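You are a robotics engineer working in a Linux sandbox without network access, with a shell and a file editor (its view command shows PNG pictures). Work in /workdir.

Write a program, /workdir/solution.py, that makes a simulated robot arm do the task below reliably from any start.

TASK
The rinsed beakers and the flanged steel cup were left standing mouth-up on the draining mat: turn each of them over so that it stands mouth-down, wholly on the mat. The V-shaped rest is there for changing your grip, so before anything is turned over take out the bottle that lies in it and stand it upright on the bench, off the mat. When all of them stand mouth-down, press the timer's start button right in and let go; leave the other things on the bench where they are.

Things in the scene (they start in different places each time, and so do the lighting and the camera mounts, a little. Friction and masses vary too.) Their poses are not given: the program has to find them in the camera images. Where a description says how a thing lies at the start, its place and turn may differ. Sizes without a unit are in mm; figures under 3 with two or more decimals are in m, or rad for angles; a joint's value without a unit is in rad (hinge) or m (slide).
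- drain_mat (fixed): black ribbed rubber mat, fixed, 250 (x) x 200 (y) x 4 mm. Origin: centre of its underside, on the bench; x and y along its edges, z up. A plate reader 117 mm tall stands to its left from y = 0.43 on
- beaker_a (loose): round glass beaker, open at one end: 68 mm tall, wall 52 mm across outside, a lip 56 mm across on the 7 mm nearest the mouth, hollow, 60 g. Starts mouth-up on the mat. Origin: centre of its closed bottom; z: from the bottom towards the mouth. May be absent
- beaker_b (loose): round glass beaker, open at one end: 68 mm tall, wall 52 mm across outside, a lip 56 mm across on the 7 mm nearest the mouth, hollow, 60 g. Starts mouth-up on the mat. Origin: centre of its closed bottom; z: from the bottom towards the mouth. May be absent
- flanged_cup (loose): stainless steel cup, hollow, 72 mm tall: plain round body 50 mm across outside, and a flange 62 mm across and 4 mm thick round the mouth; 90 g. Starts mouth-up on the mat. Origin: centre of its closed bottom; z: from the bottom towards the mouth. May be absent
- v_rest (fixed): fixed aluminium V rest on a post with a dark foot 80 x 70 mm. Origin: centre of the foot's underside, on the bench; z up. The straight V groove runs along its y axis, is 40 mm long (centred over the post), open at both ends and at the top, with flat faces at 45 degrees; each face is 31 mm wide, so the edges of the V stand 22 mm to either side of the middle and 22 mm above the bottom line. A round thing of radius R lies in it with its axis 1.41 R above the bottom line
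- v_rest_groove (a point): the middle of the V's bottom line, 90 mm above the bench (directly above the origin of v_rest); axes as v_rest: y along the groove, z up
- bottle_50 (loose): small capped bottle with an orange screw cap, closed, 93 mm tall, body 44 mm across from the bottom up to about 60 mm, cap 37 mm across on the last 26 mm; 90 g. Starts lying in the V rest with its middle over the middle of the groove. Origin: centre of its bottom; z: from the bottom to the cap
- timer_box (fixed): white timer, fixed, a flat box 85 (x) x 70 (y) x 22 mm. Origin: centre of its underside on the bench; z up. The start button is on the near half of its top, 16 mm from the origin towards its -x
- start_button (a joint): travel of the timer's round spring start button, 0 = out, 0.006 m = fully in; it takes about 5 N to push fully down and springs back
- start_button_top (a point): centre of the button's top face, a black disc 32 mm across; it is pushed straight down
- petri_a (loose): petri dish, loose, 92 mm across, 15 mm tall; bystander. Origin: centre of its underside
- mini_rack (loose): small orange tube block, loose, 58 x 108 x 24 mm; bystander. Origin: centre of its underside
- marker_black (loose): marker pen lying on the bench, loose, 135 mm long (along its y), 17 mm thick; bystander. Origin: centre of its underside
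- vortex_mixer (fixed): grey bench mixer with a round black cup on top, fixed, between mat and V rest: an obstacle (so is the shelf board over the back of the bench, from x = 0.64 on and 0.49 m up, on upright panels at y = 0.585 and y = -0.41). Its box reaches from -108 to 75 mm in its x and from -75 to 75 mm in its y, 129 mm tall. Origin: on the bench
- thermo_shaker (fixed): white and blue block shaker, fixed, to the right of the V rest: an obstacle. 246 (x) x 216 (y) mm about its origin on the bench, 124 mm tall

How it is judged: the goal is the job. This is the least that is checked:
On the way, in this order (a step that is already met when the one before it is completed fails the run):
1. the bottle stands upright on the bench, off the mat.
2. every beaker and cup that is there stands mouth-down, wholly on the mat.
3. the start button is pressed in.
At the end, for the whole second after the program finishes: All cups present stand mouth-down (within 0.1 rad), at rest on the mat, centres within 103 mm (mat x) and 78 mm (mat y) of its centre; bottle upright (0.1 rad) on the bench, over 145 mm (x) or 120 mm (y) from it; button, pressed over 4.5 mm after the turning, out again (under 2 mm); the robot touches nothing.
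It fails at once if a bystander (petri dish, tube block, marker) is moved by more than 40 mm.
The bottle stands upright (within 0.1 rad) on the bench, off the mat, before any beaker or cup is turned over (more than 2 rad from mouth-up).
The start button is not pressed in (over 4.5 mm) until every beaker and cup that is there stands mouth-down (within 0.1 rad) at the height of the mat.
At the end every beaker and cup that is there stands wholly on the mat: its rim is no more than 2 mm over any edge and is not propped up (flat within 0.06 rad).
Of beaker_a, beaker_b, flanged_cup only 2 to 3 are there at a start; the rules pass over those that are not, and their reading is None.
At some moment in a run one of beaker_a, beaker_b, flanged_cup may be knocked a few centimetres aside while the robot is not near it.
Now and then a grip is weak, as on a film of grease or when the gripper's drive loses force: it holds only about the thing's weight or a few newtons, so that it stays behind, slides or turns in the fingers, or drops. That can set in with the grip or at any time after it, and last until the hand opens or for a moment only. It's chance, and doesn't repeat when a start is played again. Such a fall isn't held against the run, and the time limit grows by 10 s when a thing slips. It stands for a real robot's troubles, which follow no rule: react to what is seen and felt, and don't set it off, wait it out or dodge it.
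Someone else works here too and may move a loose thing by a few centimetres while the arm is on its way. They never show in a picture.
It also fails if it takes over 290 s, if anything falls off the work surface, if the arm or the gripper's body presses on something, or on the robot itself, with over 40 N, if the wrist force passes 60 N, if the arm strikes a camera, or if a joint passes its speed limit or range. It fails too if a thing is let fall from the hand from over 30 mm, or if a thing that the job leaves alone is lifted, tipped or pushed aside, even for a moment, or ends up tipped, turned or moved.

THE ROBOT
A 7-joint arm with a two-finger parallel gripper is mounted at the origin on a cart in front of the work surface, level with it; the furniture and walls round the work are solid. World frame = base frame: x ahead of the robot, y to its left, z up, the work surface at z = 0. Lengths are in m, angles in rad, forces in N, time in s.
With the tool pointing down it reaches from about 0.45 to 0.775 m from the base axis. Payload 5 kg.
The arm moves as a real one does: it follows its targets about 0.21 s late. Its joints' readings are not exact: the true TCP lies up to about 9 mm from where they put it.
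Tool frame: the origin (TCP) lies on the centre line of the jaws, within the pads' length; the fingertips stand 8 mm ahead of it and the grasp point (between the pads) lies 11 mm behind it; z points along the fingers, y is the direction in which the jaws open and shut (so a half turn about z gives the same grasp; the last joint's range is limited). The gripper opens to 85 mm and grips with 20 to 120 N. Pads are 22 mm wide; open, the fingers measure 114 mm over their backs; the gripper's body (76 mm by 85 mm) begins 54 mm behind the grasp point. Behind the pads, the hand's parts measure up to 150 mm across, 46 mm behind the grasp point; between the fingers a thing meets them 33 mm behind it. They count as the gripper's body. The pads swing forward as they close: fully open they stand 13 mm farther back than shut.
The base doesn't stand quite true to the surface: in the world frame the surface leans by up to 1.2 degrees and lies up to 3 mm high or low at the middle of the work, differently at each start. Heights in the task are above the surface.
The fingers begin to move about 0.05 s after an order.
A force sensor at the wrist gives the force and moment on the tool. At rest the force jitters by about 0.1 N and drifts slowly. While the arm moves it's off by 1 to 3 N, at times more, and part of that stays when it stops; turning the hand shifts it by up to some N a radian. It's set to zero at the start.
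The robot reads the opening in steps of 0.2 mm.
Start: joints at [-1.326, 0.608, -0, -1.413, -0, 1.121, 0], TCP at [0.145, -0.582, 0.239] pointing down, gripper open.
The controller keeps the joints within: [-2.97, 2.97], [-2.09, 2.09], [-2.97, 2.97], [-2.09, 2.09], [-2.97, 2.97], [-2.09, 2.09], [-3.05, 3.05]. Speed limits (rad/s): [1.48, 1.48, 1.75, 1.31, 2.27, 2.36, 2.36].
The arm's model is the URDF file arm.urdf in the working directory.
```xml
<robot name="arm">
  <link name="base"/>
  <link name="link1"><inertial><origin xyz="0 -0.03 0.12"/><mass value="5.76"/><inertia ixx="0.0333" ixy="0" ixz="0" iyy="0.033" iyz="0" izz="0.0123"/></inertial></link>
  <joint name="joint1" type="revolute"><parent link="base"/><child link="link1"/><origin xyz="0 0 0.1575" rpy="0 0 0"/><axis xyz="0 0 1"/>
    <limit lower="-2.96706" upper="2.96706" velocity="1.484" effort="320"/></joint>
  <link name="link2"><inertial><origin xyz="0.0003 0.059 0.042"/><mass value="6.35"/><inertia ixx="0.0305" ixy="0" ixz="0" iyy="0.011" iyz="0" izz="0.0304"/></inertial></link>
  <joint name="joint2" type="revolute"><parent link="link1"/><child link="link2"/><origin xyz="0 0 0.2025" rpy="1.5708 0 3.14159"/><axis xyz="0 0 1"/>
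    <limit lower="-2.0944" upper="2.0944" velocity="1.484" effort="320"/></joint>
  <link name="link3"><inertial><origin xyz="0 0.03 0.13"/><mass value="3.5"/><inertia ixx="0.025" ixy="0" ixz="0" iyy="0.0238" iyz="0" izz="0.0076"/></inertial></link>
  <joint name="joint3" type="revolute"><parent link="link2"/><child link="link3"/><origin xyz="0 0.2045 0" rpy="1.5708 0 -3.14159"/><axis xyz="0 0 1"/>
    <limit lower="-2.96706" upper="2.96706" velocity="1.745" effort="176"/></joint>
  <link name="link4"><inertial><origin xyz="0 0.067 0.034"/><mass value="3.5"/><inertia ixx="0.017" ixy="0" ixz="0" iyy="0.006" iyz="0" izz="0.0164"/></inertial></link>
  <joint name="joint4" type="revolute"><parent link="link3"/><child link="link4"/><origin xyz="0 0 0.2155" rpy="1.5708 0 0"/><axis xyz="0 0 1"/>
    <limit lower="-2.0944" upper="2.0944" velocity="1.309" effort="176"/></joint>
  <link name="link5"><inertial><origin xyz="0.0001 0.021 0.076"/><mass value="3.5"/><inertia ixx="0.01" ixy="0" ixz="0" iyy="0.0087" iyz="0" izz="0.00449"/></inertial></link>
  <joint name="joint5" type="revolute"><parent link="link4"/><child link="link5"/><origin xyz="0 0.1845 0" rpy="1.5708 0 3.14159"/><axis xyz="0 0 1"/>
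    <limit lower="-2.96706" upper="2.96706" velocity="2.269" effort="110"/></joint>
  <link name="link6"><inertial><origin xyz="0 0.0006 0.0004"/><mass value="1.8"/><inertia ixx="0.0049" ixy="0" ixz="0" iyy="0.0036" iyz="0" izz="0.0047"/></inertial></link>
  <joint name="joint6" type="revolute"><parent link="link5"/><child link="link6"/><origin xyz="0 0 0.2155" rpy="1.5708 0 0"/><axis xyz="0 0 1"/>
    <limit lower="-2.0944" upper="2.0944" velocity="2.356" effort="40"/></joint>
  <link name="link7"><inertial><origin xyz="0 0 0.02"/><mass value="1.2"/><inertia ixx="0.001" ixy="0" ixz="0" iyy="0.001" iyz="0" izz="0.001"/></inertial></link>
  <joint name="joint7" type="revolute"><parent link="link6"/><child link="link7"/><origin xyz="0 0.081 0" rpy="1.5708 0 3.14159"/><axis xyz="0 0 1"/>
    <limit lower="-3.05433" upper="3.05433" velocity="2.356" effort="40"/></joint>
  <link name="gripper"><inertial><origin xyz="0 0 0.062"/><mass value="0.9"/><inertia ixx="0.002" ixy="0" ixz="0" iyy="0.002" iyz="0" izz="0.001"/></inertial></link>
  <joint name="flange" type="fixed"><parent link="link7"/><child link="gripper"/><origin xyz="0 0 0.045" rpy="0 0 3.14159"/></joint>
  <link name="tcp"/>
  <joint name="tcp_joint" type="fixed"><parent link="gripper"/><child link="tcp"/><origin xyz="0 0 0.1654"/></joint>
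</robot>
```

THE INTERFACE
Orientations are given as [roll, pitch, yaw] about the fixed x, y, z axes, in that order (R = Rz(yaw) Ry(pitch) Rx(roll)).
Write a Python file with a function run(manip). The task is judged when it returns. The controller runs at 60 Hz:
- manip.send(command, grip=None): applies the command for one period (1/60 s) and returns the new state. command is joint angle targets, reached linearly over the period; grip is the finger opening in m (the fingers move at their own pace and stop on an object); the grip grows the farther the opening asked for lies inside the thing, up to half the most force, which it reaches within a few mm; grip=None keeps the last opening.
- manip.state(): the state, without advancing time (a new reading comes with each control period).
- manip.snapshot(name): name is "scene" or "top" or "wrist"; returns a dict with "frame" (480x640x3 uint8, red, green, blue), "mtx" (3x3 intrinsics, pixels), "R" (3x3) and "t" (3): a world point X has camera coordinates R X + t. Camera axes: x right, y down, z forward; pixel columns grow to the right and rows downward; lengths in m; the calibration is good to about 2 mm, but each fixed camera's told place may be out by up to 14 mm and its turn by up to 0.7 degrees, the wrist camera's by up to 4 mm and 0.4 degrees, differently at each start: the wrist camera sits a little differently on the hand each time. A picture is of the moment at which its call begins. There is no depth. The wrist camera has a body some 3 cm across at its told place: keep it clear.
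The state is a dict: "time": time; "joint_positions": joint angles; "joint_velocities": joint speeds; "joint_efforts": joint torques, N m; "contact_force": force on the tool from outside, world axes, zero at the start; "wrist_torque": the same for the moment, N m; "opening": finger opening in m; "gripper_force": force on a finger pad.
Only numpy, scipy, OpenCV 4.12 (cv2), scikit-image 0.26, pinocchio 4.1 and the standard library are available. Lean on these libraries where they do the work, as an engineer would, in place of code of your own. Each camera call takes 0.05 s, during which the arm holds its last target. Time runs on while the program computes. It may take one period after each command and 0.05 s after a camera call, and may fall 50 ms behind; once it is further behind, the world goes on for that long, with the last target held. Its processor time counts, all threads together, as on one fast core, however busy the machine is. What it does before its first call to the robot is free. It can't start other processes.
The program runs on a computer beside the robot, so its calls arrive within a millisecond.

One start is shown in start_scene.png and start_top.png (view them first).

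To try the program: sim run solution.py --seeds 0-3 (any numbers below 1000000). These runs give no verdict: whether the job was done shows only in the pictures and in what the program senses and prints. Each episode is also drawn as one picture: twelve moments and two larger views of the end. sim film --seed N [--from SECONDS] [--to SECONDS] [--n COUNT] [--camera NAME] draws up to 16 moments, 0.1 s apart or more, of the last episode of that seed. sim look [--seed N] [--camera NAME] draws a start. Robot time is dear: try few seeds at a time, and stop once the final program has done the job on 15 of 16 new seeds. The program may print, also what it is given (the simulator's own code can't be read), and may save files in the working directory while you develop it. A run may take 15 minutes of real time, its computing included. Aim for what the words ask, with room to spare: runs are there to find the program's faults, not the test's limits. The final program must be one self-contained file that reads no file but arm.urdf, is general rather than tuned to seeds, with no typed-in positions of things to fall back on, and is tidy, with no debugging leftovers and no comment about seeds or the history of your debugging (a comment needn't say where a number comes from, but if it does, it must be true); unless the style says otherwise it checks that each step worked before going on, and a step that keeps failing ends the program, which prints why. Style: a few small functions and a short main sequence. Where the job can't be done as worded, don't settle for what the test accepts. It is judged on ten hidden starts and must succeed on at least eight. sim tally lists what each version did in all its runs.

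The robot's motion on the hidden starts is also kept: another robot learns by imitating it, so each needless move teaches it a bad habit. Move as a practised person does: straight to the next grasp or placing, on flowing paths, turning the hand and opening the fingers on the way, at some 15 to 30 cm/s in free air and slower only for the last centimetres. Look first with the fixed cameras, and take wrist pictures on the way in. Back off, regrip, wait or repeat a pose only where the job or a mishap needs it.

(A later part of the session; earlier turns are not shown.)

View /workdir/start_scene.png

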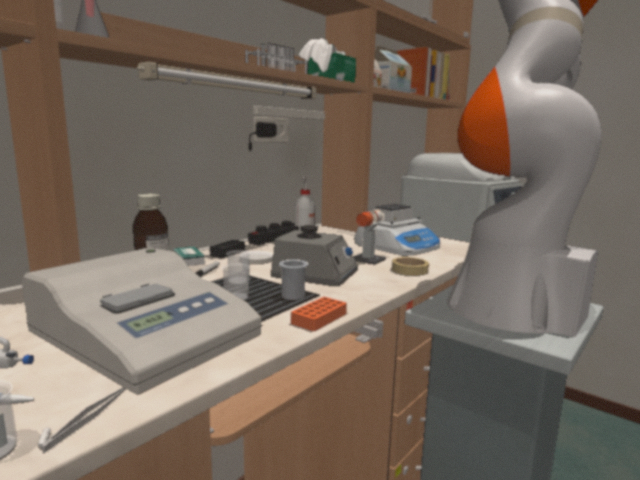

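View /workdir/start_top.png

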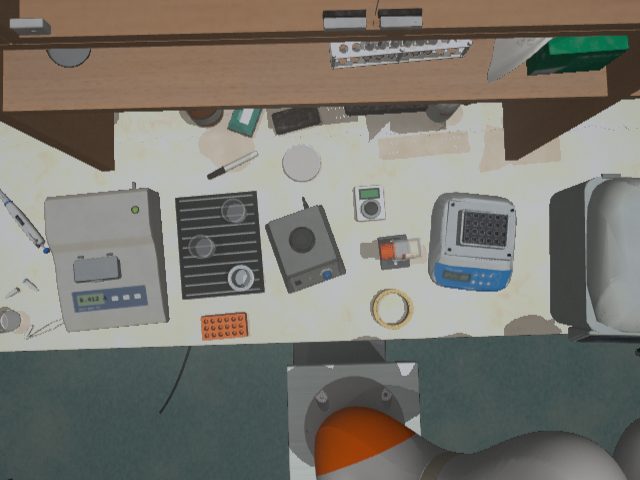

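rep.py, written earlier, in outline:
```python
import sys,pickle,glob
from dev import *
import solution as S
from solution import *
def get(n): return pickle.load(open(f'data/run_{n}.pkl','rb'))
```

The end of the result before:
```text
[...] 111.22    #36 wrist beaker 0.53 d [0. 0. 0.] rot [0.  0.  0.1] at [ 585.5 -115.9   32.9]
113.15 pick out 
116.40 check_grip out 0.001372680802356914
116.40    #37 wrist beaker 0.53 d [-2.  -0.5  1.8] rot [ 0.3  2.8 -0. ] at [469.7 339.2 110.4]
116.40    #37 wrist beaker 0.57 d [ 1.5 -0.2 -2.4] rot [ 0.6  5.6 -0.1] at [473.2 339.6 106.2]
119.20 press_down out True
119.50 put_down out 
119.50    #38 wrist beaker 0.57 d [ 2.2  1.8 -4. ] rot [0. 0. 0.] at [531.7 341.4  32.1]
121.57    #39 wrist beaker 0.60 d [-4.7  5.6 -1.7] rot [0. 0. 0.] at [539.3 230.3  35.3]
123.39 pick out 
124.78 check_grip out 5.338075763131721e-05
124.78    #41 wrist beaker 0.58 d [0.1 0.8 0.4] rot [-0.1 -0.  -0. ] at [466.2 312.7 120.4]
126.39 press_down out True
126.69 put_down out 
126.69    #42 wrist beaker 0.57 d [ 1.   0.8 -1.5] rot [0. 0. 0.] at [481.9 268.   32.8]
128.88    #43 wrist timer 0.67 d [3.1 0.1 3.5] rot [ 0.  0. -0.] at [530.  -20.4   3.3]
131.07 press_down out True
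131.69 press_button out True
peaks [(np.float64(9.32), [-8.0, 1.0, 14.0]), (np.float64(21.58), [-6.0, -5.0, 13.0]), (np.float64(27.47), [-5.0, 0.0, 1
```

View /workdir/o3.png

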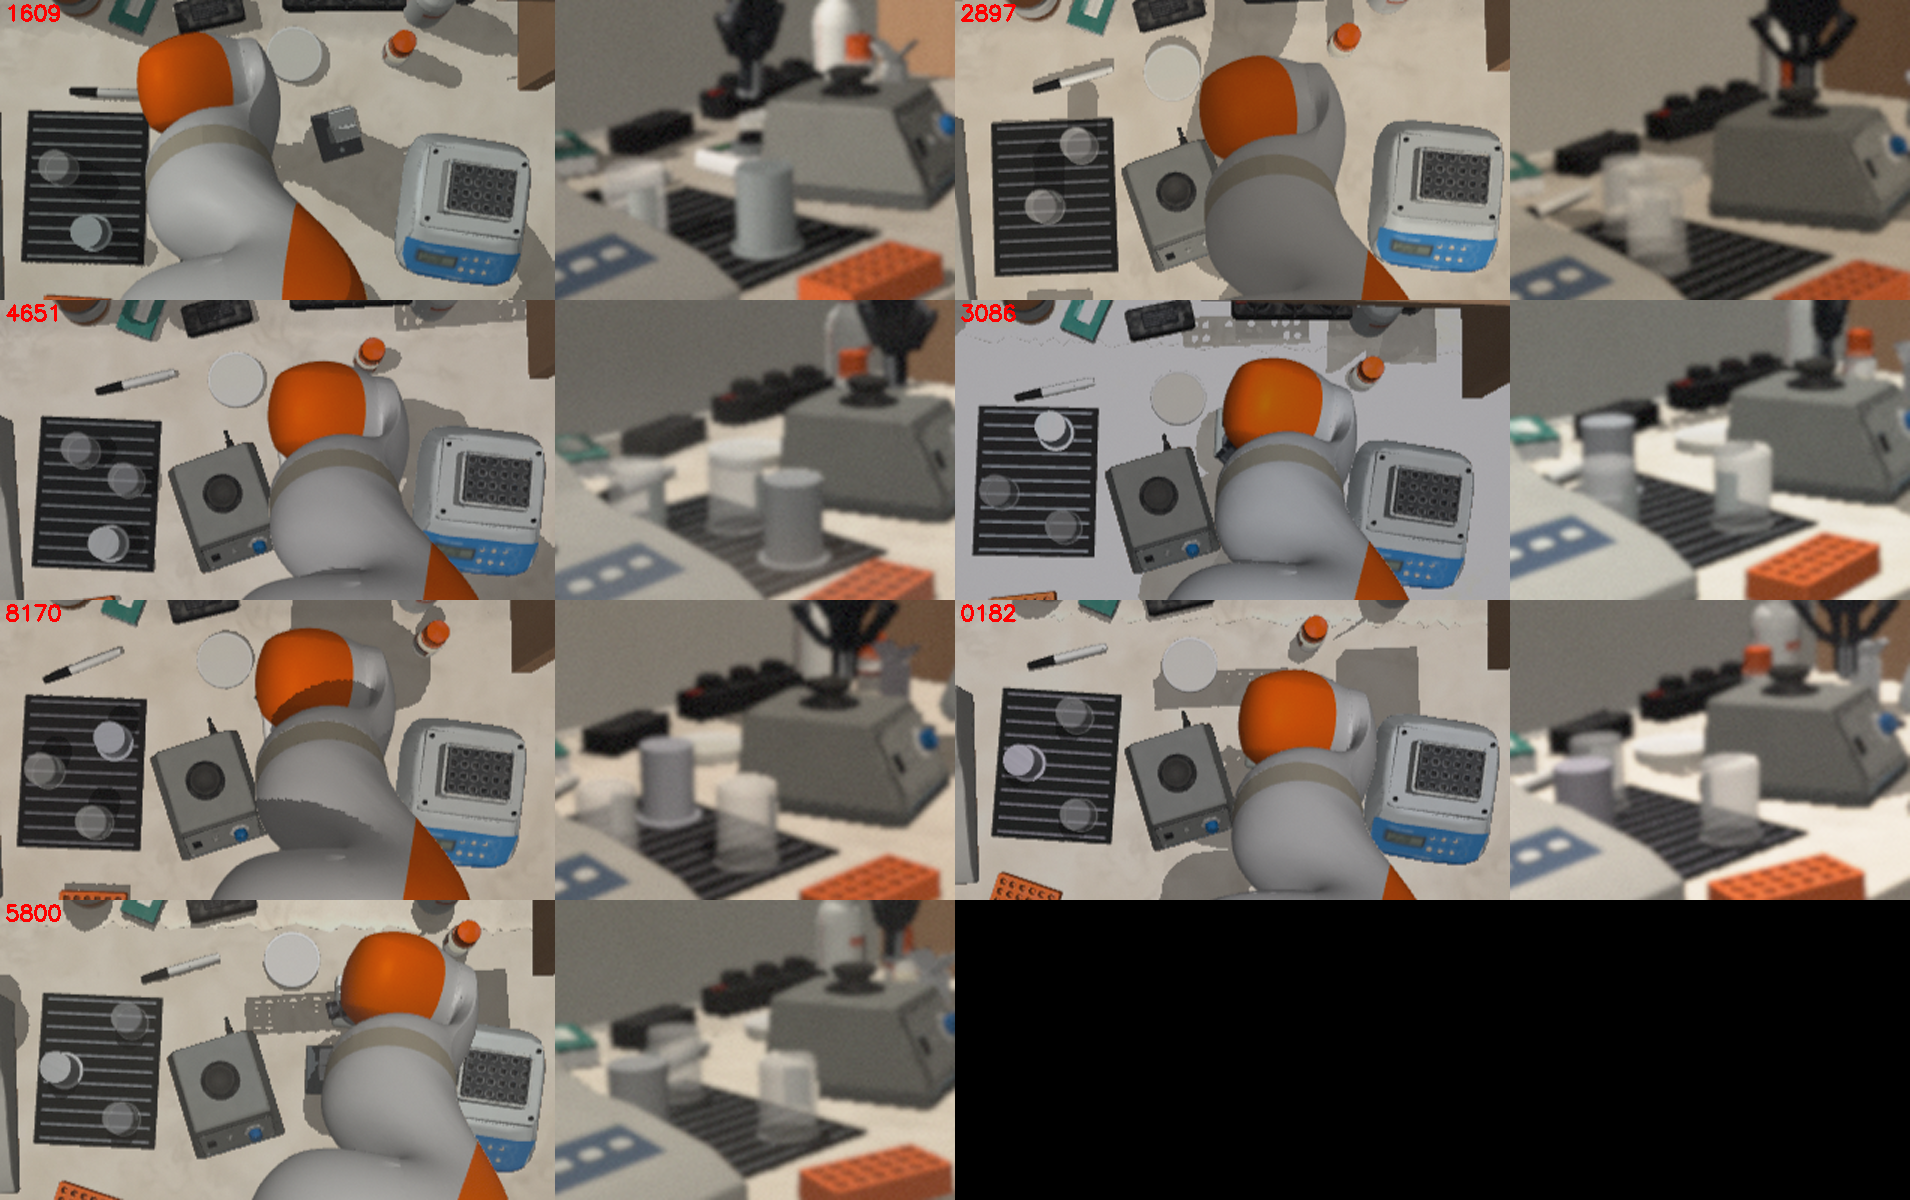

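```bash
cd /workdir && python - <<'EOF'
from rep import *
r=get('3086'); t=np.array([s['time'] for q,g,s in r['log']]); Q=np.array([s['joint_positions'] for q,g,s in r['log']]); V=np.array([s['joint_velocities'] for q,g,s in r['log']])
P=np.array([fk(q)[:3,3] for q in Q]); v=np.array([norm(fk(q+w*1e-3)[:3,3]-fk(q)[:3,3])*1e3 for q,w in zip(Q,V)]); o=np.array([s['opening'] for q,g,s in r['log']])
im=np.full((1000,1800,3),255,np.uint8)
for row in(0,1):
    for y in(0,.1,.2,.3): cv2.line(im,(0,int(row*300+280-y*800)),(1800,int(row*300+280-y*800)),(220,220,220))
    for val,c in((v,(0,0,0)),(o*2,(0,160,0)),(P[:,2],(255,0,0))): cv2.polylines(im,[np.c_[(t-36*row)*50,row*300+280-val*800].astype(np.int32)],False,c,1)
cv2.polylines(im,[np.c_[450-P[:,1]*700,1100-P[:,0]*700].astype(np.int32)],False,(0,0,255),1); cv2.polylines(im,[np.c_[1300-P[:,1]*800,980-P[:,2]*1000].astype(np.int32)],False,(0,0,255),1)
cv2.imwrite('o.png',im); d=np.diff(t); print([(round(a,1),round(b,2)) for a,b in zip(t[:-1][d>.1].tolist(),d[d>.1].tolist())],t[0])
EOF
awk 'length>110{print FILENAME": "FNR": "length}' solution.py; wc -l solution.py; python -m pyflakes solution.py 2>&1 | head
```

View /workdir/o.png

```bash
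cd /workdir && sed -n '175,450p' solution.py
```

```bash
cd /workdir && sed -n '560,960p' solution.py
```

```text
[(13.3, 0.22), (20.1, 0.16), (32.3, 0.22), (38.6, 0.15), (50.4, 0.19), (57.0, 0.13), (67.8, 0.12)] 0.5333
solution.py: 223: 111
solution.py: 346: 112
solution.py: 429: 111
909 solution.py
```

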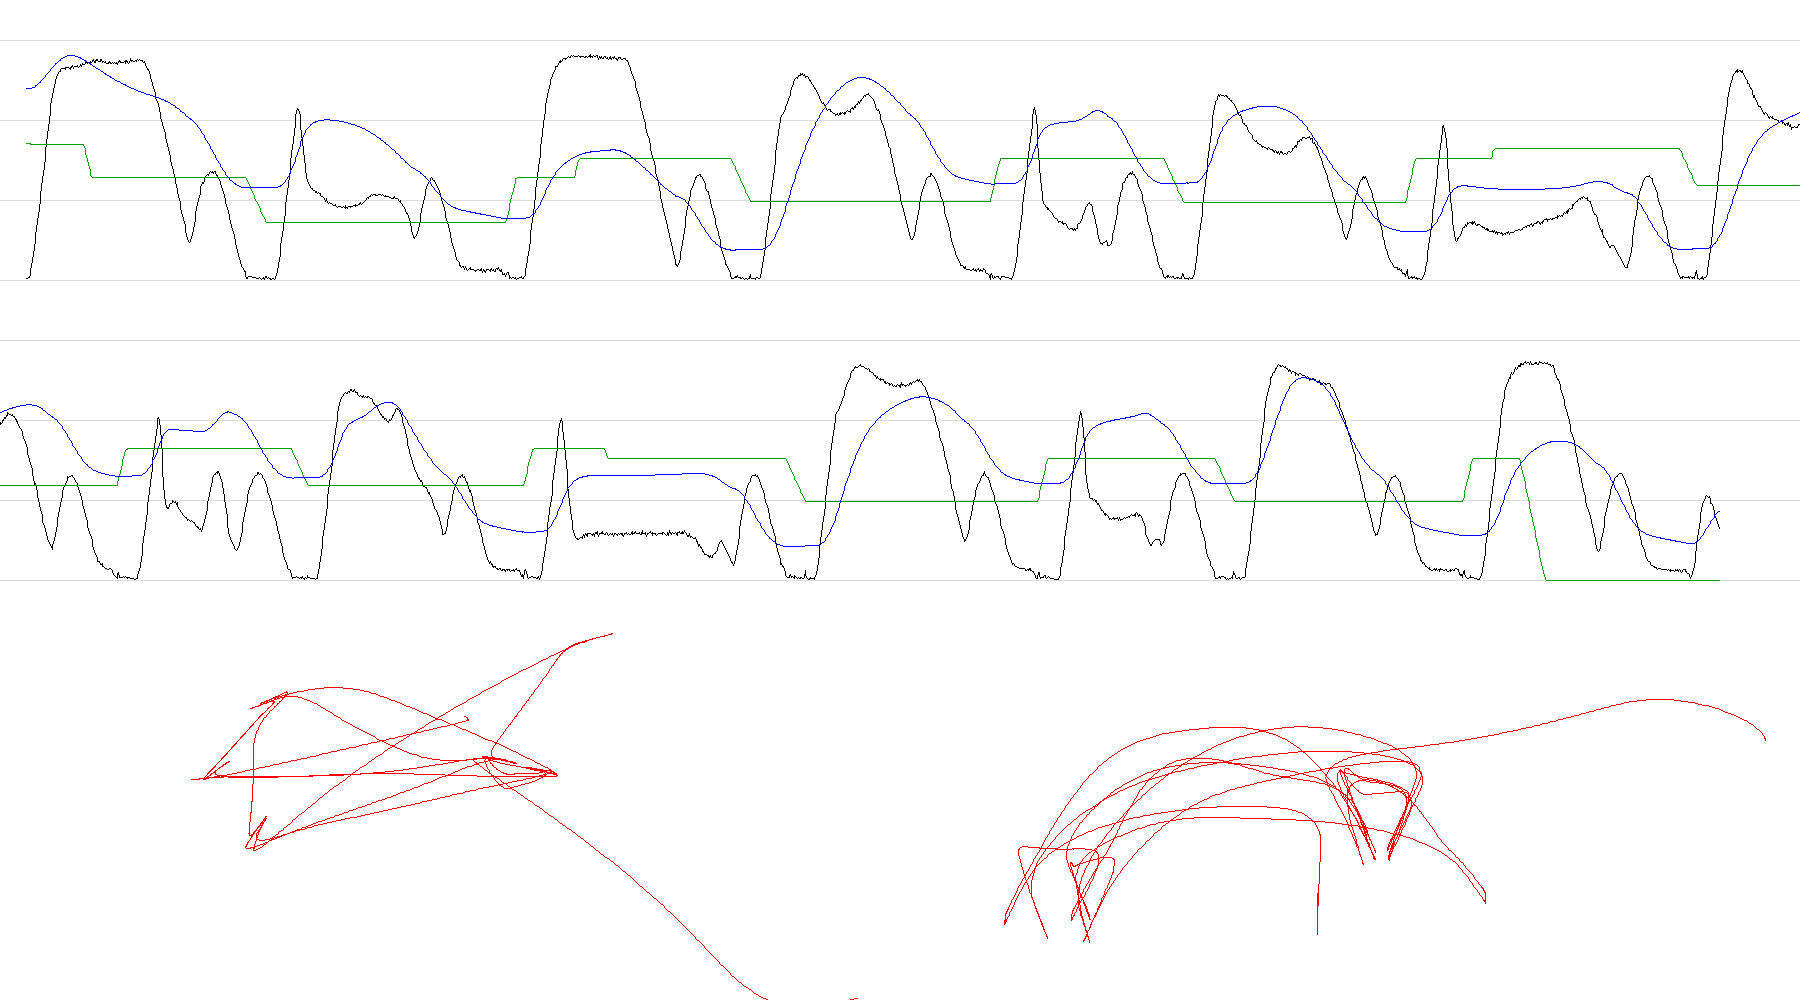

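```text
WORK = np.array([[0.26, -0.41], [0.73, 0.45]])      # corners of the part of the bench in use
GRID = np.array(list(product(*(np.arange(a, b, 0.02) for a, b in WORK.T), [0])))
KEEP_OUT = [Thing(Rigid(name, (*(np.subtract(hi, lo)[:2] / 2), 0, (hi[2] - lo[2]) / 2)),
                  pose(np.add(lo, hi) / 2)) for name, lo, hi in (
    ("bench", (0.2, -1, -1), (1, 1, 0)),
    ("shelf", (0.64, -1, 0.49), (1, 1, 1)),
    ("left panel", (0.64, 0.575, 0), (1, 1, 1)),
    ("right panel", (0.64, -1, 0), (1, -0.40, 1)),
    ("plate reader", (0.24, 0.44, -1), (0.64, 1, 0.117)),
    ("back of the bench", (0.75, -1, 0), (1, 1, 0.25)),
    ("right end of the bench", (0.24, -1, 0), (1, -0.45, 0.30)))]


# ---------------------------------------------------------------------------------- seeing
BINS = 8                                             # edge directions told apart
SAMPLES = qmc.Sobol(4, rng=0).random(2048) * 2 - 1


class View:
    """A picture, with the distance from each pixel to the nearest edge of each direction."""

    def __init__(self, shot, correction, blur, contrast):
        self.frame = shot["frame"]
        self.eye = correction - shot["R"].T @ shot["t"]
        self.lens, self.focal = shot["mtx"] @ shot["R"], shot["mtx"][0, 0]
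        smooth = cv2.GaussianBlur(self.frame.astype(np.int16) * 8, (0, 0), blur)
        dx, dy = cv2.Sobel(smooth, cv2.CV_16S, 1, 0), cv2.Sobel(smooth, cv2.CV_16S, 0, 1)
        v, u = np.nonzero(cv2.Canny(dx, dy, 8 * contrast, 16 * contrast, L2gradient=True))
        doubled = np.angle(((dx[v, u] + 1j * dy[v, u]) ** 2).sum(1))
        blank = np.ones((BINS, 480, 640), np.uint8)
        for k in range(BINS):
            along = np.cos(doubled - 2 * np.pi * k / BINS) < -0.77
            blank[k, v[along], u[along]] = 0
        self.gaps = np.vstack([cv2.distanceTransform(b, cv2.DIST_L2, 3) for b in blank])

    def pixels(self, points):
        h = (points - self.eye) @ self.lens.T
        return (h[..., :2] / h[..., 2:]).astype(np.float32)

    def shade(self):
        """Brightness without thin lines: 0 as the mat, 1 as the bench."""
        value = self.frame.max(2)
        dark, bright = np.percentile(value[120:330, 130:520], [3, 85])
        return (cv2.morphologyEx(value, cv2.MORPH_OPEN, np.ones((5, 5))) - dark) / (bright - dark)

    def bare(self, points):
        """How far from each point the picture is free of edges."""
        u, v = self.pixels(points).astype(int).T
        return self.gaps.reshape(BINS, 480, 640)[:, v, u].min(0) * norm(points - self.eye, axis=1) / self.focal

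    def blobs(self, mask, z, least, most=np.inf):
        """Middles, at height z, of the mask's patches in the work area; the largest first."""
        _, _, stats, middles = cv2.connectedComponentsWithStats(mask.astype(np.uint8))
        order = [i for i in np.argsort(-stats[:, 4]) if i and least < stats[i, 4] < most]
        rays = np.c_[middles[order], np.ones(len(order))] @ inv(self.lens).T
        points = self.eye + rays * (z - self.eye[2]) / rays[:, 2:]
        return [p for p in points if (p[:2] > WORK[0]).all() and (p[:2] < WORK[1]).all()]

    def scorer(self, shape, guess, spans):
        """Function that rates, from 0 to 1, poses given as shares of the spans off the guess."""
        R, origin = guess[:3, :3], guess[:3, 3]
        outline = shape.outline((self.eye - origin) @ R)
        points, tangents = outline[:, :3] @ R.T, outline[:, 3:] @ R.T
        d = self.pixels(origin + points + 0.002 * tangents) - self.pixels(origin + points)
        rows = 480 * (np.round(np.arctan2(d[:, 1], d[:, 0]) * BINS / np.pi) % BINS)

        def score(shares, slack):
            step = shares @ spans
            turned = points @ Rotation.from_rotvec(-step[:, 3:]).as_matrix()
            u, v = self.pixels(turned + (origin + step[:, :3])[:, None]).transpose(2, 0, 1)
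            gap = cv2.remap(self.gaps, u, v + rows, cv2.INTER_LINEAR)
            return np.where((u > 1) & (u < 638) & (v > 1) & (v < 478), slack / (slack + gap), 0.25).mean(1)
        return score

    def fit(self, shape, guesses, spans, tries=512):
        """Score and pose of the shape's best match within the spans of any of the guesses.
        Of two matches that are about as good, the one nearer to its guess wins."""
        def cost(shares, score, slack):
            return 0.04 * (shares ** 2).sum(0) - score(shares.T, slack)

        samples = SAMPLES[:tries, :len(spans)]
        scorers = [self.scorer(shape, guess, spans) for guess in guesses]
        rough = np.array([cost(samples.T, score, 3.0) for score in scorers])
        refined = {i: differential_evolution(
            cost, [(-1, 1)] * len(spans), (scorers[i], 1.5), maxiter=25, tol=0, recombination=0.9,
            init=samples[np.argsort(rough[i])[:32]], polish=False, vectorized=True, updating="deferred",
            rng=0) for i in np.argsort(rough.min(1))[:4]}
        i = min(refined, key=lambda i: refined[i].fun)
        step, origin = refined[i].x @ spans, guesses[i][:3, 3]
        T = pose(origin + step[:3], step[3:]) @ moved(guesses[i], -origin)
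        return scorers[i](refined[i].x[None], 1.5)[0], T


def spans(x, y, z, turn=0, axes=np.eye(3)):
    """Search range for View.fit: along each of the axes, and about the last of them."""
    rows = np.r_[np.c_[axes.T * [[x], [y], [z]], np.zeros((3, 3))], [[0, 0, 0, *(turn * axes[:, 2])]]]
    return rows[rows.any(1)]


SEEN, SURE = 0.42, 0.52                              # least score of an expected match, of any match


class Bench:
    """What is where. Made from the top camera's picture, corrected by the wrist camera's."""

    def __init__(self, manip):
        self.manip, self.correction = manip, np.zeros(3)
        self.first = top = self.look()
        hue, saturation, value = cv2.split(cv2.cvtColor(top.frame, cv2.COLOR_RGB2HSV))
        lit = value > np.percentile(value[120:330, 130:520], 3) + 20
        blue = (abs(hue - 105.0) < 10) & (saturation > 80) & lit
        green = (abs(hue - 66.0) < 12) & (saturation > 45)
        orange = (hue < 16) & (saturation > 110) & lit

        def find(shape, marks, mark_at, turns, reach, tries=512):
            guesses = [pose(p * [1, 1, 0], a * Z) @ pose(-np.array(mark_at)) for p in marks for a in turns]
            score, T = top.fit(shape, guesses, spans(reach, reach, 0, 0.15), tries) if marks else (0, 0)
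            if score < SEEN:
                raise Mishap(f"the top camera does not show the {shape.name}")
            return Thing(shape, T)

        self.mat = find(MAT, top.blobs(top.shade() < 0.2, 0, 3500)[:1], 0 * X, [0], 0.025, 2048)
        self.rest = Thing(REST, find(LOADED_REST, top.blobs(orange, 0.13, 60, 400), 0.033 * Y,
                                     np.arange(0, 6.28, 0.26), 0.008, 128).pose)
        self.timer = find(TIMER, top.blobs(green, 0.02, 40, 300), 0.025 * X, [-0.25, 0, 0.25], 0.012)
        self.mixer = find(MIXER, top.blobs(blue, 0.05, 15, 150), (-0.075, -0.033, 0), [-0.25, 0, 0.25], 0.015)
        self.shaker = find(SHAKER, top.blobs(blue, 0.06, 400)[:1], -0.085 * X, [-0.12, 0.12], 0.025)
        gaps = GRID[(abs(top.bare(GRID) - 0.04) < 0.014) & (norm(GRID, axis=1) > 0.42)]
        self.petri = find(PETRI, list(gaps), 0 * X, [0], 0.014, 64)
        self.fixed = self.mat, self.rest, self.timer, self.mixer, self.shaker, self.petri
        self.bottle = Thing(BOTTLE, self.in_rest(BOTTLE, 1))
        self.cups = []
        for p in top.blobs(self.mat_masks(top)[1], 0.04, 120):
            self.cups.append(Thing(BEAKER, pose(p, np.pi * X)))
            self.locate(top, self.cups[-1], spans(0.012, 0.012, 0), (BEAKER, STEEL), 128)
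        if not 2 <= len(self.cups) <= 3:
            raise Mishap(f"the top camera shows {len(self.cups)} cups on the mat")

    def look(self):
        return View(self.manip.snapshot("top"), self.correction, 1.0, 14)

    def mat_masks(self, top):
        """The mat's pixels, and those of them that show something on it."""
        corners = rectangle(0.119, 0.094, 0)[:, :3] @ self.mat.pose[:3, :3].T + self.mat.place
        hull, shade = cv2.convexHull(top.pixels(corners).astype(np.int32)), top.shade()
        inside = cv2.fillConvexPoly(np.zeros(shade.shape, np.uint8), hull, 1) > 0
        return inside, inside & (shade > np.median(shade[inside]) + 0.15)

    def obstacles(self, *but):
        return [t for t in (*KEEP_OUT, *self.fixed, self.bottle, *self.cups) if t not in but]

    def in_rest(self, shape, way):
        """Pose of a thing that lies in the V with its z along (1) or against (-1) the V's y."""
        height = GROOVE + shape.girth / np.sqrt(2)
        return lying(self.rest.place + height * Z, way * self.rest.pose[:3, 1])

    def on_mat(self, place, margin):
        """Whether a place lies at least this far inside the mat's edges."""
        local = (place - self.mat.place) @ self.mat.pose[:3, :3]
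        return (abs(local[..., :2]) < np.subtract(MAT.box[:2], margin)).all(-1)

    def support(self, place):
        """The V rest, the timer or the mat, if the place is on one of them."""
        if norm((place - self.rest.place)[:2]) < 0.04 and place[2] > self.rest.place[2] + GROOVE:
            return self.rest
        if norm((place - self.timer.place)[:2]) < 0.03:
            return self.timer
        return self.mat if self.on_mat(place, 0) else None

    def vacant(self, place, item):
        """Whether no loose thing but the item is known to be at a place."""
        return all(t is item or t.lost or norm((place - t.place)[:2]) > 0.04 for t in (self.bottle, *self.cups))

    def done(self, item):
        if item.lost or item.pose[2, 2] < 0.99 or item.place[2] > self.mat.place[2] + 0.07:
            return False
        if item is self.bottle:
            return not self.on_mat(item.place, -0.035)
        return self.on_mat(item.place, item.shape.wide / 2 + 0.003)

    def next_item(self):
        """The bottle comes first, then whatever is in the V or lost. Cups that give trouble, or
        only have to be moved, come last; the others are taken from right to left."""
        return min((t for t in (self.bottle, *self.cups) if not self.done(t)), default=None, key=lambda t: (
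            t is not self.bottle, self.support(t.place) is not self.rest, not t.lost,
            t.mishaps // 3, t.pose[2, 2] > 0.9, t.home[1]))

    def shift(self, by, things):
        """Move things, and the top camera with them, to where the arm finds them to be."""
        self.correction = self.correction + by
        for thing in things:
            thing.pose = moved(thing.pose, by)

    def refit(self, view, fixture, shape, reach):
        """Correct the pose of the V rest or the timer; the first time, everything moves along."""
        score, T = view.fit(shape, [fixture.pose], reach, 2048)
        if score > SEEN:
            if not self.correction.any():
                self.shift(T[:3, 3] - fixture.place, (*self.fixed, self.bottle, *self.cups))
            fixture.pose = T

    def track(self):
        """Follow, with the top camera, standing things that have been moved or have fallen."""
        q, top = self.manip.state()["joint_positions"], self.look()
        for item in (self.bottle, *self.cups):
            if not item.lost and abs(item.pose[2, 2]) > 0.9:
                score, T = top.fit(item.shape, [item.pose], spans(0.06, 0.06, 0), 1024)
                hidden = in_the_way(q, item.place, top.eye)
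                if score > SURE + 0.06 * hidden and self.vacant(T[:3, 3], item):
                    item.pose = T
                elif not hidden:
                    item.lost = True

    def resting(self, shape, place):
        """All the ways in which a thing can have come to rest near a place."""
        floor, poses = np.r_[place[:2], self.mat.place[2] + 0.002], []
        if distances(floor, self.fixed[1:]).min() > 0.01:
            poses += [pose(floor + shape.height / 2 * Z) @ end for end in (np.eye(4), FLIP)]
            poses += [lying(floor + shape.girth / 2 * Z, spin[:3, 0]) for spin in SPINS[::3]]
        if norm((place - self.rest.place)[:2]) < 0.04:
            poses += [self.in_rest(shape, way) for way in (1, -1)]
        return poses

    def leads(self, item):
        """Yield, the likeliest first, poses for a lost thing where the top picture has changed."""
        top = self.look()
        changed = cv2.GaussianBlur(cv2.absdiff(top.frame, self.first.frame).max(2), (0, 0), 2) > 10
        mask = cv2.erode(np.where(*self.mat_masks(top), changed).astype(np.uint8), np.ones((5, 5)))
        grid = GRID + self.correction + 0.03 * Z
        u, v = top.pixels(grid).astype(int).T
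        places = [p for p in grid[mask[v, u] > 0] if self.vacant(p, item)]
        while guesses := [T for p in places for T in self.resting(item.shape, p)]:
            T = settled(top.fit(item.shape, guesses, spans(0.011, 0.011, 0, 0.14), 64)[1])
            places = [p for p in places if norm((p - T[:3, 3])[:2]) > 0.04]
            yield T

    def locate(self, view, item, reach, shapes=(), tries=1024, anyhow=False):
        """Find a loose thing near its last known pose, or there in any pose that it can rest in."""
        guesses = [item.pose, *self.resting(item.shape, item.place)] if anyhow else [item.pose]
        fits = [(*view.fit(s, guesses, reach, tries), s) for s in shapes or [item.shape]]
        score, T, shape = max(fits, key=lambda f: f[0])
        item.lost = score < SEEN + 0.06 * anyhow or not self.vacant(T[:3, 3], item)
        if item.lost:
            raise Mishap("it is not where it should be")
        item.pose, item.shape = T, shape

    def spots(self, item):
        """Free places where the item is to stand, as (poses, costs), the best few."""
        if item is self.bottle:
            bare, places = self.first.bare(GRID), GRID + self.correction
            berths = [{self.mat: 0.12, self.timer: 0.04}.get(t, 0) for t in self.fixed]
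            room = (distances(places + 0.002 * Z, self.fixed) - berths).min(-1)
            costs = (50 * np.maximum(0.05 - bare, 0) + 80 * np.maximum(0.09 - room, 0)
                     + 8 * norm(places - item.home, axis=1))
            costs[(room < 0.045) | (norm(places, axis=1) < 0.45) | (places[:, 0] > WORK[1, 0] - 0.04)] = np.inf
        else:
            grid = product(np.linspace(-0.08, 0.08, 9), np.linspace(-0.05, 0.05, 6), [0.004])
            places = np.array(list(grid)) @ self.mat.pose[:3, :3].T + self.mat.place
            costs = 10 * norm((places - item.home)[:, :2], axis=1)
            for other in self.cups:
                if other is not item:
                    apart = norm((places - other.place)[:, :2], axis=1)
                    costs += np.where(apart < 0.075, np.inf, 60 * np.maximum(0.115 - apart, 0))
        best = np.argsort(costs)[:8]
        return np.array([pose(p + item.shape.height / 2 * Z) for p in places[best]]), costs[best]


# ---------------------------------------------------------------------------------- the arm
MODEL = pin.buildModelFromUrdf("arm.urdf")
DATA, TCP = MODEL.createData(), MODEL.getFrameId("tcp")
SHOULDER, UPPER, FORE, HAND = 0.36, 0.42, 0.40, 0.2914
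PLAY = 0.02                                          # how much wider than a thing the hand opens
SPEED, JOINT_SPEED = 0.28, 0.7 * MODEL.velocityLimit


def fk(q):
```

```text
def way_out(tool):
    """The step, as a knot, from a tool pose to its hover pose."""
    return np.r_[(hover(tool) - tool)[:3, 3], np.zeros(4)]


class Arm:
    def __init__(self, manip):
        self.manip, self.state = manip, manip.state()
        self.q = np.array(self.state["joint_positions"])
        self.home, self.opening = self.tool, 0.085
        self.load, self.grip = None, None            # the thing held, and the tool in its frame
        self.slackened = False                       # whether the grip on it has been weak
        self.inside = False                          # whether the hand has yet to back out
        self.mount = np.zeros(3)
        score, pads = self.look().fit(PADS, [self.tool], spans(0.006, 0.006, 0.006))
        if score > 0.6:
            self.mount = (self.tool - pads)[:3, 3] @ self.tool[:3, :3]

    @property
    def tool(self):
        return fk(self.q)

    @property
    def force(self):
        return np.array(self.state["contact_force"])

    def look(self):
        """A wrist picture; self.seen_from is the tool's pose at that moment."""
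        self.seen_from = fk(np.array(self.manip.state()["joint_positions"]))
        return View(self.manip.snapshot("wrist"), self.seen_from[:3, :3] @ self.mount, 1.3, 6)

    def step(self, q):
        self.q, self.state = q, self.manip.send(q, self.opening)
        self.slackened |= self.state["gripper_force"] < 45

    def halt(self):
        self.step(np.array(self.state["joint_positions"]))

    def follow(self, knots, top_pace, end_pace, opening=None):
        """Run along a curve, gathering and losing speed smoothly; stop on a blow or a drop."""
        qs, places = curve(knots, 150)
        if (slack(qs) < -0.15).any() or (abs(qs) > MODEL.upperPositionLimit - 0.01).any():
            raise Mishap("the way there is out of reach")
        moves = np.c_[norm(np.diff(places, axis=0), axis=1) / SPEED, np.diff(qs, axis=0) / JOINT_SPEED]
        steps = norm(moves, 6, axis=1) + 1e-6        # the time for each piece at full speed
        gone = np.cumsum(steps) - steps / 2
        pace = np.sqrt(np.minimum(0.2 ** 2 + 4 * gone, np.maximum(2 * (steps.sum() - gone), end_pace ** 2)))
        times = np.r_[0, np.cumsum(steps / np.minimum(pace, top_pace))]
        for t in np.arange(1, times[-1] * 60 + 1) / 60:
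            self.step(np.array([np.interp(t, times, q) for q in qs.T]))
            if opening is not None and t > 0.35 * times[-1]:
                self.opening = opening
            if norm(self.force) > 15 and (t > 0.35 or not self.inside):
                self.halt()
                self.inside = True
                raise Mishap("the hand ran into something")
            if self.load and self.state["opening"] < self.load.shape.narrow - 0.012:
                self.halt()
                self.load.lost = norm(self.tool[:3, 3] - self.load.place) > 0.1
                self.load, self.inside = None, True
                raise Mishap("it slipped out of the fingers")

    def travel(self, goal, things, opening=None):
        """Go to a pose by a short, smooth way clear of the things; set the fingers on the way."""
        start, out, end, back = knot(self.tool), way_out(self.tool), knot(goal), way_out(goal)
        first = [start, start + 0.4 * out, start + out] if self.inside else [start, start + 0.2 * out]
        span = self.load.shape.wide if self.load else max(self.opening, opening or 0)
        load = [(*(inv(self.grip) @ [0, 0, s * (self.load.shape.height / 2 - 0.018), 1])[:3],
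                 self.load.shape.wide / 2 + 0.004) for s in (-1, 1)] if self.load else ()
        way = route(first, [end + 0.3 * back, end], lambda qs: clearances(qs, span, things, load))
        self.follow(way, 1, 0.25, opening)
        self.inside = False

    def enter(self, goal):
        """Go in from the hover pose."""
        start, end = knot(self.tool), knot(goal)
        self.follow([start, end + 0.55 * way_out(goal), end], 0.5, 0.08)
        self.inside = True

    def arrive(self, short):
        """Stop the arm when it is this far short of its target."""
        for _ in range(40):
            if norm((fk(np.array(self.state["joint_positions"])) - self.tool)[:3, 3]) < short:
                break
            self.step(self.q)
        self.halt()

    def press_down(self, depth, force, speed=0.012):
        """Creep down until the hand feels the force; returns whether it did."""
        start, felt = self.tool, []
        for sunk in np.arange(0, depth + 0.25 * speed, speed / 60):
            self.step(joints(moved(start, -min(sunk, depth) * Z)[None])[0])
            felt.append(self.force[2])
            if felt[-1] > force + min(np.median(felt), 2):
                self.halt()
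                return True
        return False

    def set_fingers(self, opening):
        """Open or close, and wait until the fingers have stopped."""
        self.opening, seen = opening, []
        while len(seen) < 7 or (abs(seen[-1] - seen[-3]) > 0.0005 and len(seen) < 90):
            self.step(self.q)
            seen.append(self.state["opening"])

    def squeeze(self, opening):
        """Close gently, then firmly; returns False, and stops, if one finger is held up."""
        while self.opening > opening and self.state["gripper_force"] < 30:
            self.opening -= 0.07 / 60
            self.step(self.q)
            if abs(self.force @ self.tool[:3, 1]) > 18:
                return False
        self.set_fingers(opening)
        return True


# ---------------------------------------------------------------------------------- grasps
SPINS = np.array([pose(turn=a * Z) for a in np.radians(np.arange(0, 360, 5))])


def grasp(z, slant, depth, camera):
    """Tool pose in a thing's frame: the fingertips reach depth past the point z of its axis,
    from the slant off its +z; the camera is on the +z (1) or the -z (-1) side."""
    return pose(z * Z, (slant + np.pi) * Y) @ pose((depth - 0.005) * Z, np.pi * (camera < 0) * Z)


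def grasp_sets(shape, final, rest):
    """Sets of grasps, in order of preference, each with where it takes the thing: by its top
    end to its final place; by its other end, or else square on, to the V."""
    for slants in np.radians([[45, 50, 55, 60], [20, 30, 37, 65]]):
        yield [grasp(shape.height / 2 - 0.012, a, 0.01, 1) for a in slants], final
        yield [grasp(shape.height / 2 - 0.037, np.pi - a, 0.008, -1) for a in slants], rest
    yield [grasp(0.002, a, 0.01, c) for a in np.radians([70, 90, 110]) for c in (1, -1)], rest


def best_pose(arm, bench, item, targets, costs, grip):
    """Cost, item pose and tool pose of the best way to have the item, held with the given
    grip, at one of the targets; the item may be spun about its axis."""
    poses = (targets[:, None] @ SPINS).reshape(-1, 4, 4)
    tools, costs = poses @ grip, np.repeat(costs, len(SPINS))
    keep = (tools[:, 2, 2] < -0.4) & (abs(tools[:, 2, 1]) < 0.37) & np.isfinite(costs)
    if keep.any():
        qs = np.stack([joints(tools[keep]), joints(hover(tools[keep], 1.15))], 1)
        reachable = slack(qs).min(1) > 0.05
        qs, keep[keep] = qs[reachable], reachable
    if not keep.any():
        return np.inf, None, None
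    poses, tools, costs = poses[keep], tools[keep], costs[keep]
    things = bench.obstacles(item, bench.support(targets[0, :3, 3]))
    carried = poses[:, None, :3, 3] + (hover(tools) - tools)[:, None, :3, 3] * [[0.55], [0.8], [1.1]]
    room = np.c_[clearances(qs.reshape(-1, 7), item.shape.wide + PLAY, things).reshape(len(qs), -1),
                 distances(carried - 0.02 * Z, things).min(-1) - item.shape.wide / 2]
    costs = (costs + ((np.maximum(0.024 - room, 0) / 0.012) ** 2).sum(1)
             + 0.4 * norm(qs[:, 1] - arm.q, axis=1)
             + 80 * tools[:, 2, 1] ** 2                                         # jaws not level
             + 20 * np.maximum(tools[:, 0, 3] - HAND * tools[:, 0, 2] - 0.5, 0))  # wrist near the shelf
    costs[room.min(1) < 0.002] = np.inf
    i = costs.argmin()
    return costs[i], poses[i], tools[i]


def destinations(bench, item):
    """Where the item may go, as (poses, costs): its final place; else the V rest; else back on
    its wrong end."""
    places, costs = bench.spots(item)
    towards_mat = np.sign(bench.rest.pose[:3, 1] @ (bench.mat.place - bench.rest.place))
    rest = np.array([bench.in_rest(item.shape, way * towards_mat) for way in (1, -1)])
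    return (places, costs), (rest, np.array([0, 6])), (places @ FLIP, costs)


def plan_pick(arm, bench, item):
    """The tool pose, in the item's frame, with which to take it."""
    for grips, target in grasp_sets(item.shape, *destinations(bench, item)[:2]):
        options = []
        for grip in grips:
            cost, _, tool = best_pose(arm, bench, item, item.pose[None], [0], grip)
            if cost < np.inf:
                options.append((cost + best_pose(arm, bench, item, *target, grip)[0], tool))
        cost, tool = min(options, key=lambda o: o[0], default=(np.inf, None))
        if cost < np.inf:                            # tilted jaws go less deep, to clear the V
            return inv(item.pose) @ tool @ pose(-0.017 * abs(tool[2, 1]) * (item.shape is BEAKER) * Z)
    raise Mishap(f"there is no room to take the {item.shape.name}")


def plan_place(arm, bench, item):
    for target in destinations(bench, item):
        cost, place, _ = best_pose(arm, bench, item, *target, arm.grip)
        if cost < np.inf:
            return place
    raise Mishap(f"there is no way to put the {item.shape.name} down")


def aim(arm, bench, place):
    """A tool pose with the fingertips on a place, as steep as there is room for."""
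    mark = Thing(Round("mark", 0, 0, 0, 0, [], []), pose(place))
    options = [best_pose(arm, bench, mark, mark.pose[None], [10 * lean],
                         pose(0.011 * lean * Z, lean * Y) @ grasp(0.008, 0, 0.005, 1))
               for lean in np.arange(0, 0.65, 0.1)]
    cost, _, tool = min(options, key=lambda o: o[0])
    if cost == np.inf:
        raise Mishap("there is no room to get at it")
    return tool


# ---------------------------------------------------------------------------------- the job

def look_at(arm, bench, item):
    """Measure the item from the hover pose; returns whether it is about as it was expected."""
    view = arm.look()
    if not bench.correction.any():
        bench.refit(view, bench.rest, REST, spans(0.04, 0.04, 0.015, 0.08))
    expected = item.pose
    if item.mishaps:
        bench.locate(view, item, spans(0.03, 0.03, 0.005, 0.14), anyhow=True)
    if bench.support(item.place) is bench.rest:
        item.pose = bench.in_rest(item.shape, np.sign(item.pose[:3, 2] @ bench.rest.pose[:3, 1]))
        bench.locate(view, item, spans(0.006, 0.007, 0.022, axes=item.pose[:3, :3]))
    elif abs(item.pose[2, 2]) < 0.9:
        bench.locate(view, item, spans(0.008, 0.008, 0.005, 0.1))
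    elif item is bench.bottle or item.mishaps:
        bench.locate(view, item, spans(0.04, 0.04, 0.005), tries=2048)
    else:
        bench.track()
        tracked, mouth_up = item.place, item.pose[2, 2] < 0
        bench.locate(view, item, spans(0.04, 0.04, 0.012 if mouth_up else 0.004),
                     (BEAKER, STEEL) if mouth_up else (), 2048)
        if norm(item.place - tracked) < 0.025:
            bench.shift(item.place - tracked, {bench.mat, bench.mixer, *bench.cups} - {item})
    return norm((item.pose - expected)[:3, 3]) < 0.025 and item.pose[:3, 2] @ expected[:3, 2] > 0.95


def pick(arm, bench, item):
    """Take the item, unless what is seen on the way in calls for another plan."""
    grip = plan_pick(arm, bench, item)
    arm.travel(hover(item.pose @ grip), bench.obstacles(), item.shape.wide + PLAY)
    if not (look_at(arm, bench, item) and bench.next_item() is item
            and slack(joints((item.pose @ grip)[None]))[0] > 0.015):
        return
    arm.opening = item.shape.wide + PLAY
    arm.enter(hover(item.pose @ grip, -0.022))
    arm.arrive(0.002)
    closed = arm.squeeze(item.shape.narrow - 0.018)
    if not (closed and item.shape.narrow - 0.005 < arm.state["opening"] < item.shape.wide + 0.002):
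        arm.set_fingers(item.shape.wide + PLAY)
        raise Mishap("the fingers did not close on it")
    arm.load, arm.grip, arm.slackened, item.leads = item, grip, False, iter(())


def check_grip(arm, view):
    """Look at the thing in the hand; returns how much lower it may reach than it should. If it
    has slid or turned by much, the grip is corrected and a Mishap is raised."""
    tool, item = arm.seen_from, arm.load
    expected, axes = tool @ inv(arm.grip), tool[:3, [2, 0, 1]]
    score, T = view.fit(item.shape, [expected], spans(0.008, 0.008, 0.002, 0.14, axes))
    if score < 0.5 or item.mishaps or arm.slackened:
        swung = [tool @ pose(-0.012 * Z, a * Y) @ pose(0.012 * Z) @ inv(arm.grip)
                 for a in np.arange(-1.8, 1.9, 0.2)]
        better, there = view.fit(item.shape, swung, spans(0.024, 0.024, 0, 0.15, axes), 1024)
        if better > max(score + 0.04, SEEN):
            T = there
    slid, turned = norm((T - expected)[:3, 3]), norm((T - expected)[:3, 2])
    if slid > 0.015 or turned > 0.16:
        arm.grip = inv(T) @ tool
        raise Mishap("it has shifted in the fingers")
    return max(expected[2, 3] - T[2, 3], 0) + turned * item.shape.wide / 2


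def put_down(arm, bench, item):
    place = plan_place(arm, bench, item)
    arm.travel(hover(place @ arm.grip), bench.obstacles(item))
    view = arm.look()
    above = check_grip(arm, view) + 0.008 * bool(item.mishaps)
    in_rest = bench.support(place[:3, 3]) is bench.rest
    if in_rest:
        place = inv(bench.rest.pose) @ place
        bench.refit(view, bench.rest, WINGS, spans(0.007, 0.007, 0.006))
        place = bench.rest.pose @ place
    above += 0.004 if in_rest else 0.011 if item is bench.bottle else 0.006
    arm.enter(moved(place @ arm.grip, above * Z))
    arm.press_down(above + 0.012, 4)
    item.pose, arm.load = settled(place), None
    arm.set_fingers(item.shape.wide + PLAY)
    if in_rest:
        bench.track()
    else:
        bench.locate(arm.look(), item, spans(0.012, 0.012, 0.004), tries=512)


def search(arm, bench, item):
    """Look closely at the next lead to a lost thing; for new leads, clear the top camera's view."""
    lead = next(item.leads, None)
    if lead is None:
        arm.travel(arm.home, bench.obstacles(), 0.085)
        arm.arrive(0.002)
        bench.track()
        item.leads = islice(bench.leads(item), 3)
        lead = next(item.leads, None)
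    if lead is None:
        raise Mishap("it is nowhere to be seen")
    item.pose, item.mishaps = lead, max(item.mishaps, 1)
    arm.travel(hover(aim(arm, bench, np.r_[item.place[:2], 0.13])), bench.obstacles())
    bench.locate(arm.look(), item, spans(0.03, 0.03, 0.005, 0.14), anyhow=True)


def press_button(arm, bench):
    """Press the button, unless something is seen to be out of place; returns whether all is done."""
    planned = (bench.timer.pose @ [*BUTTON, 1])[:3]
    tool = aim(arm, bench, planned)
    arm.travel(hover(tool), bench.obstacles(), 0)
    bench.refit(arm.look(), bench.timer, TIMER, spans(0.018, 0.018, 0.008))
    bench.track()
    if bench.next_item():
        return False
    off = (bench.timer.pose @ [*BUTTON, 1])[:3] - planned
    arm.enter(moved(tool, np.r_[off[:2], max(off[2], 0) + 0.002]))
    pressed = arm.press_down(0.022, 9)
    arm.follow([knot(moved(arm.tool, s * Z)) for s in (0, 0.025, 0.05)], 0.7, 0.1)
    arm.inside = False
    if not pressed:
        raise Mishap("the button was not felt to reach its stop")
    bench.track()
    return not bench.next_item()


def job(arm, bench):
    for _ in range(45):
        item = arm.load or bench.next_item() or bench.timer
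        try:
            if arm.load:
                put_down(arm, bench, item)
            elif item.lost:
                search(arm, bench, item)
            elif item is not bench.timer:
                pick(arm, bench, item)
            elif press_button(arm, bench):
                return
        except Mishap as why:
            print(f"{item.shape.name}: {why}")
            item.mishaps += 1
            if item.mishaps == 8:
                raise Mishap(f"things keep going wrong with the {item.shape.name}")
    raise Mishap(f"the {item.shape.name} will not stay in place")


def run(manip):
    try:
        job(Arm(manip), Bench(manip))
        print("done")
    except Mishap as why:
        print(f"stopped: {why}")
```

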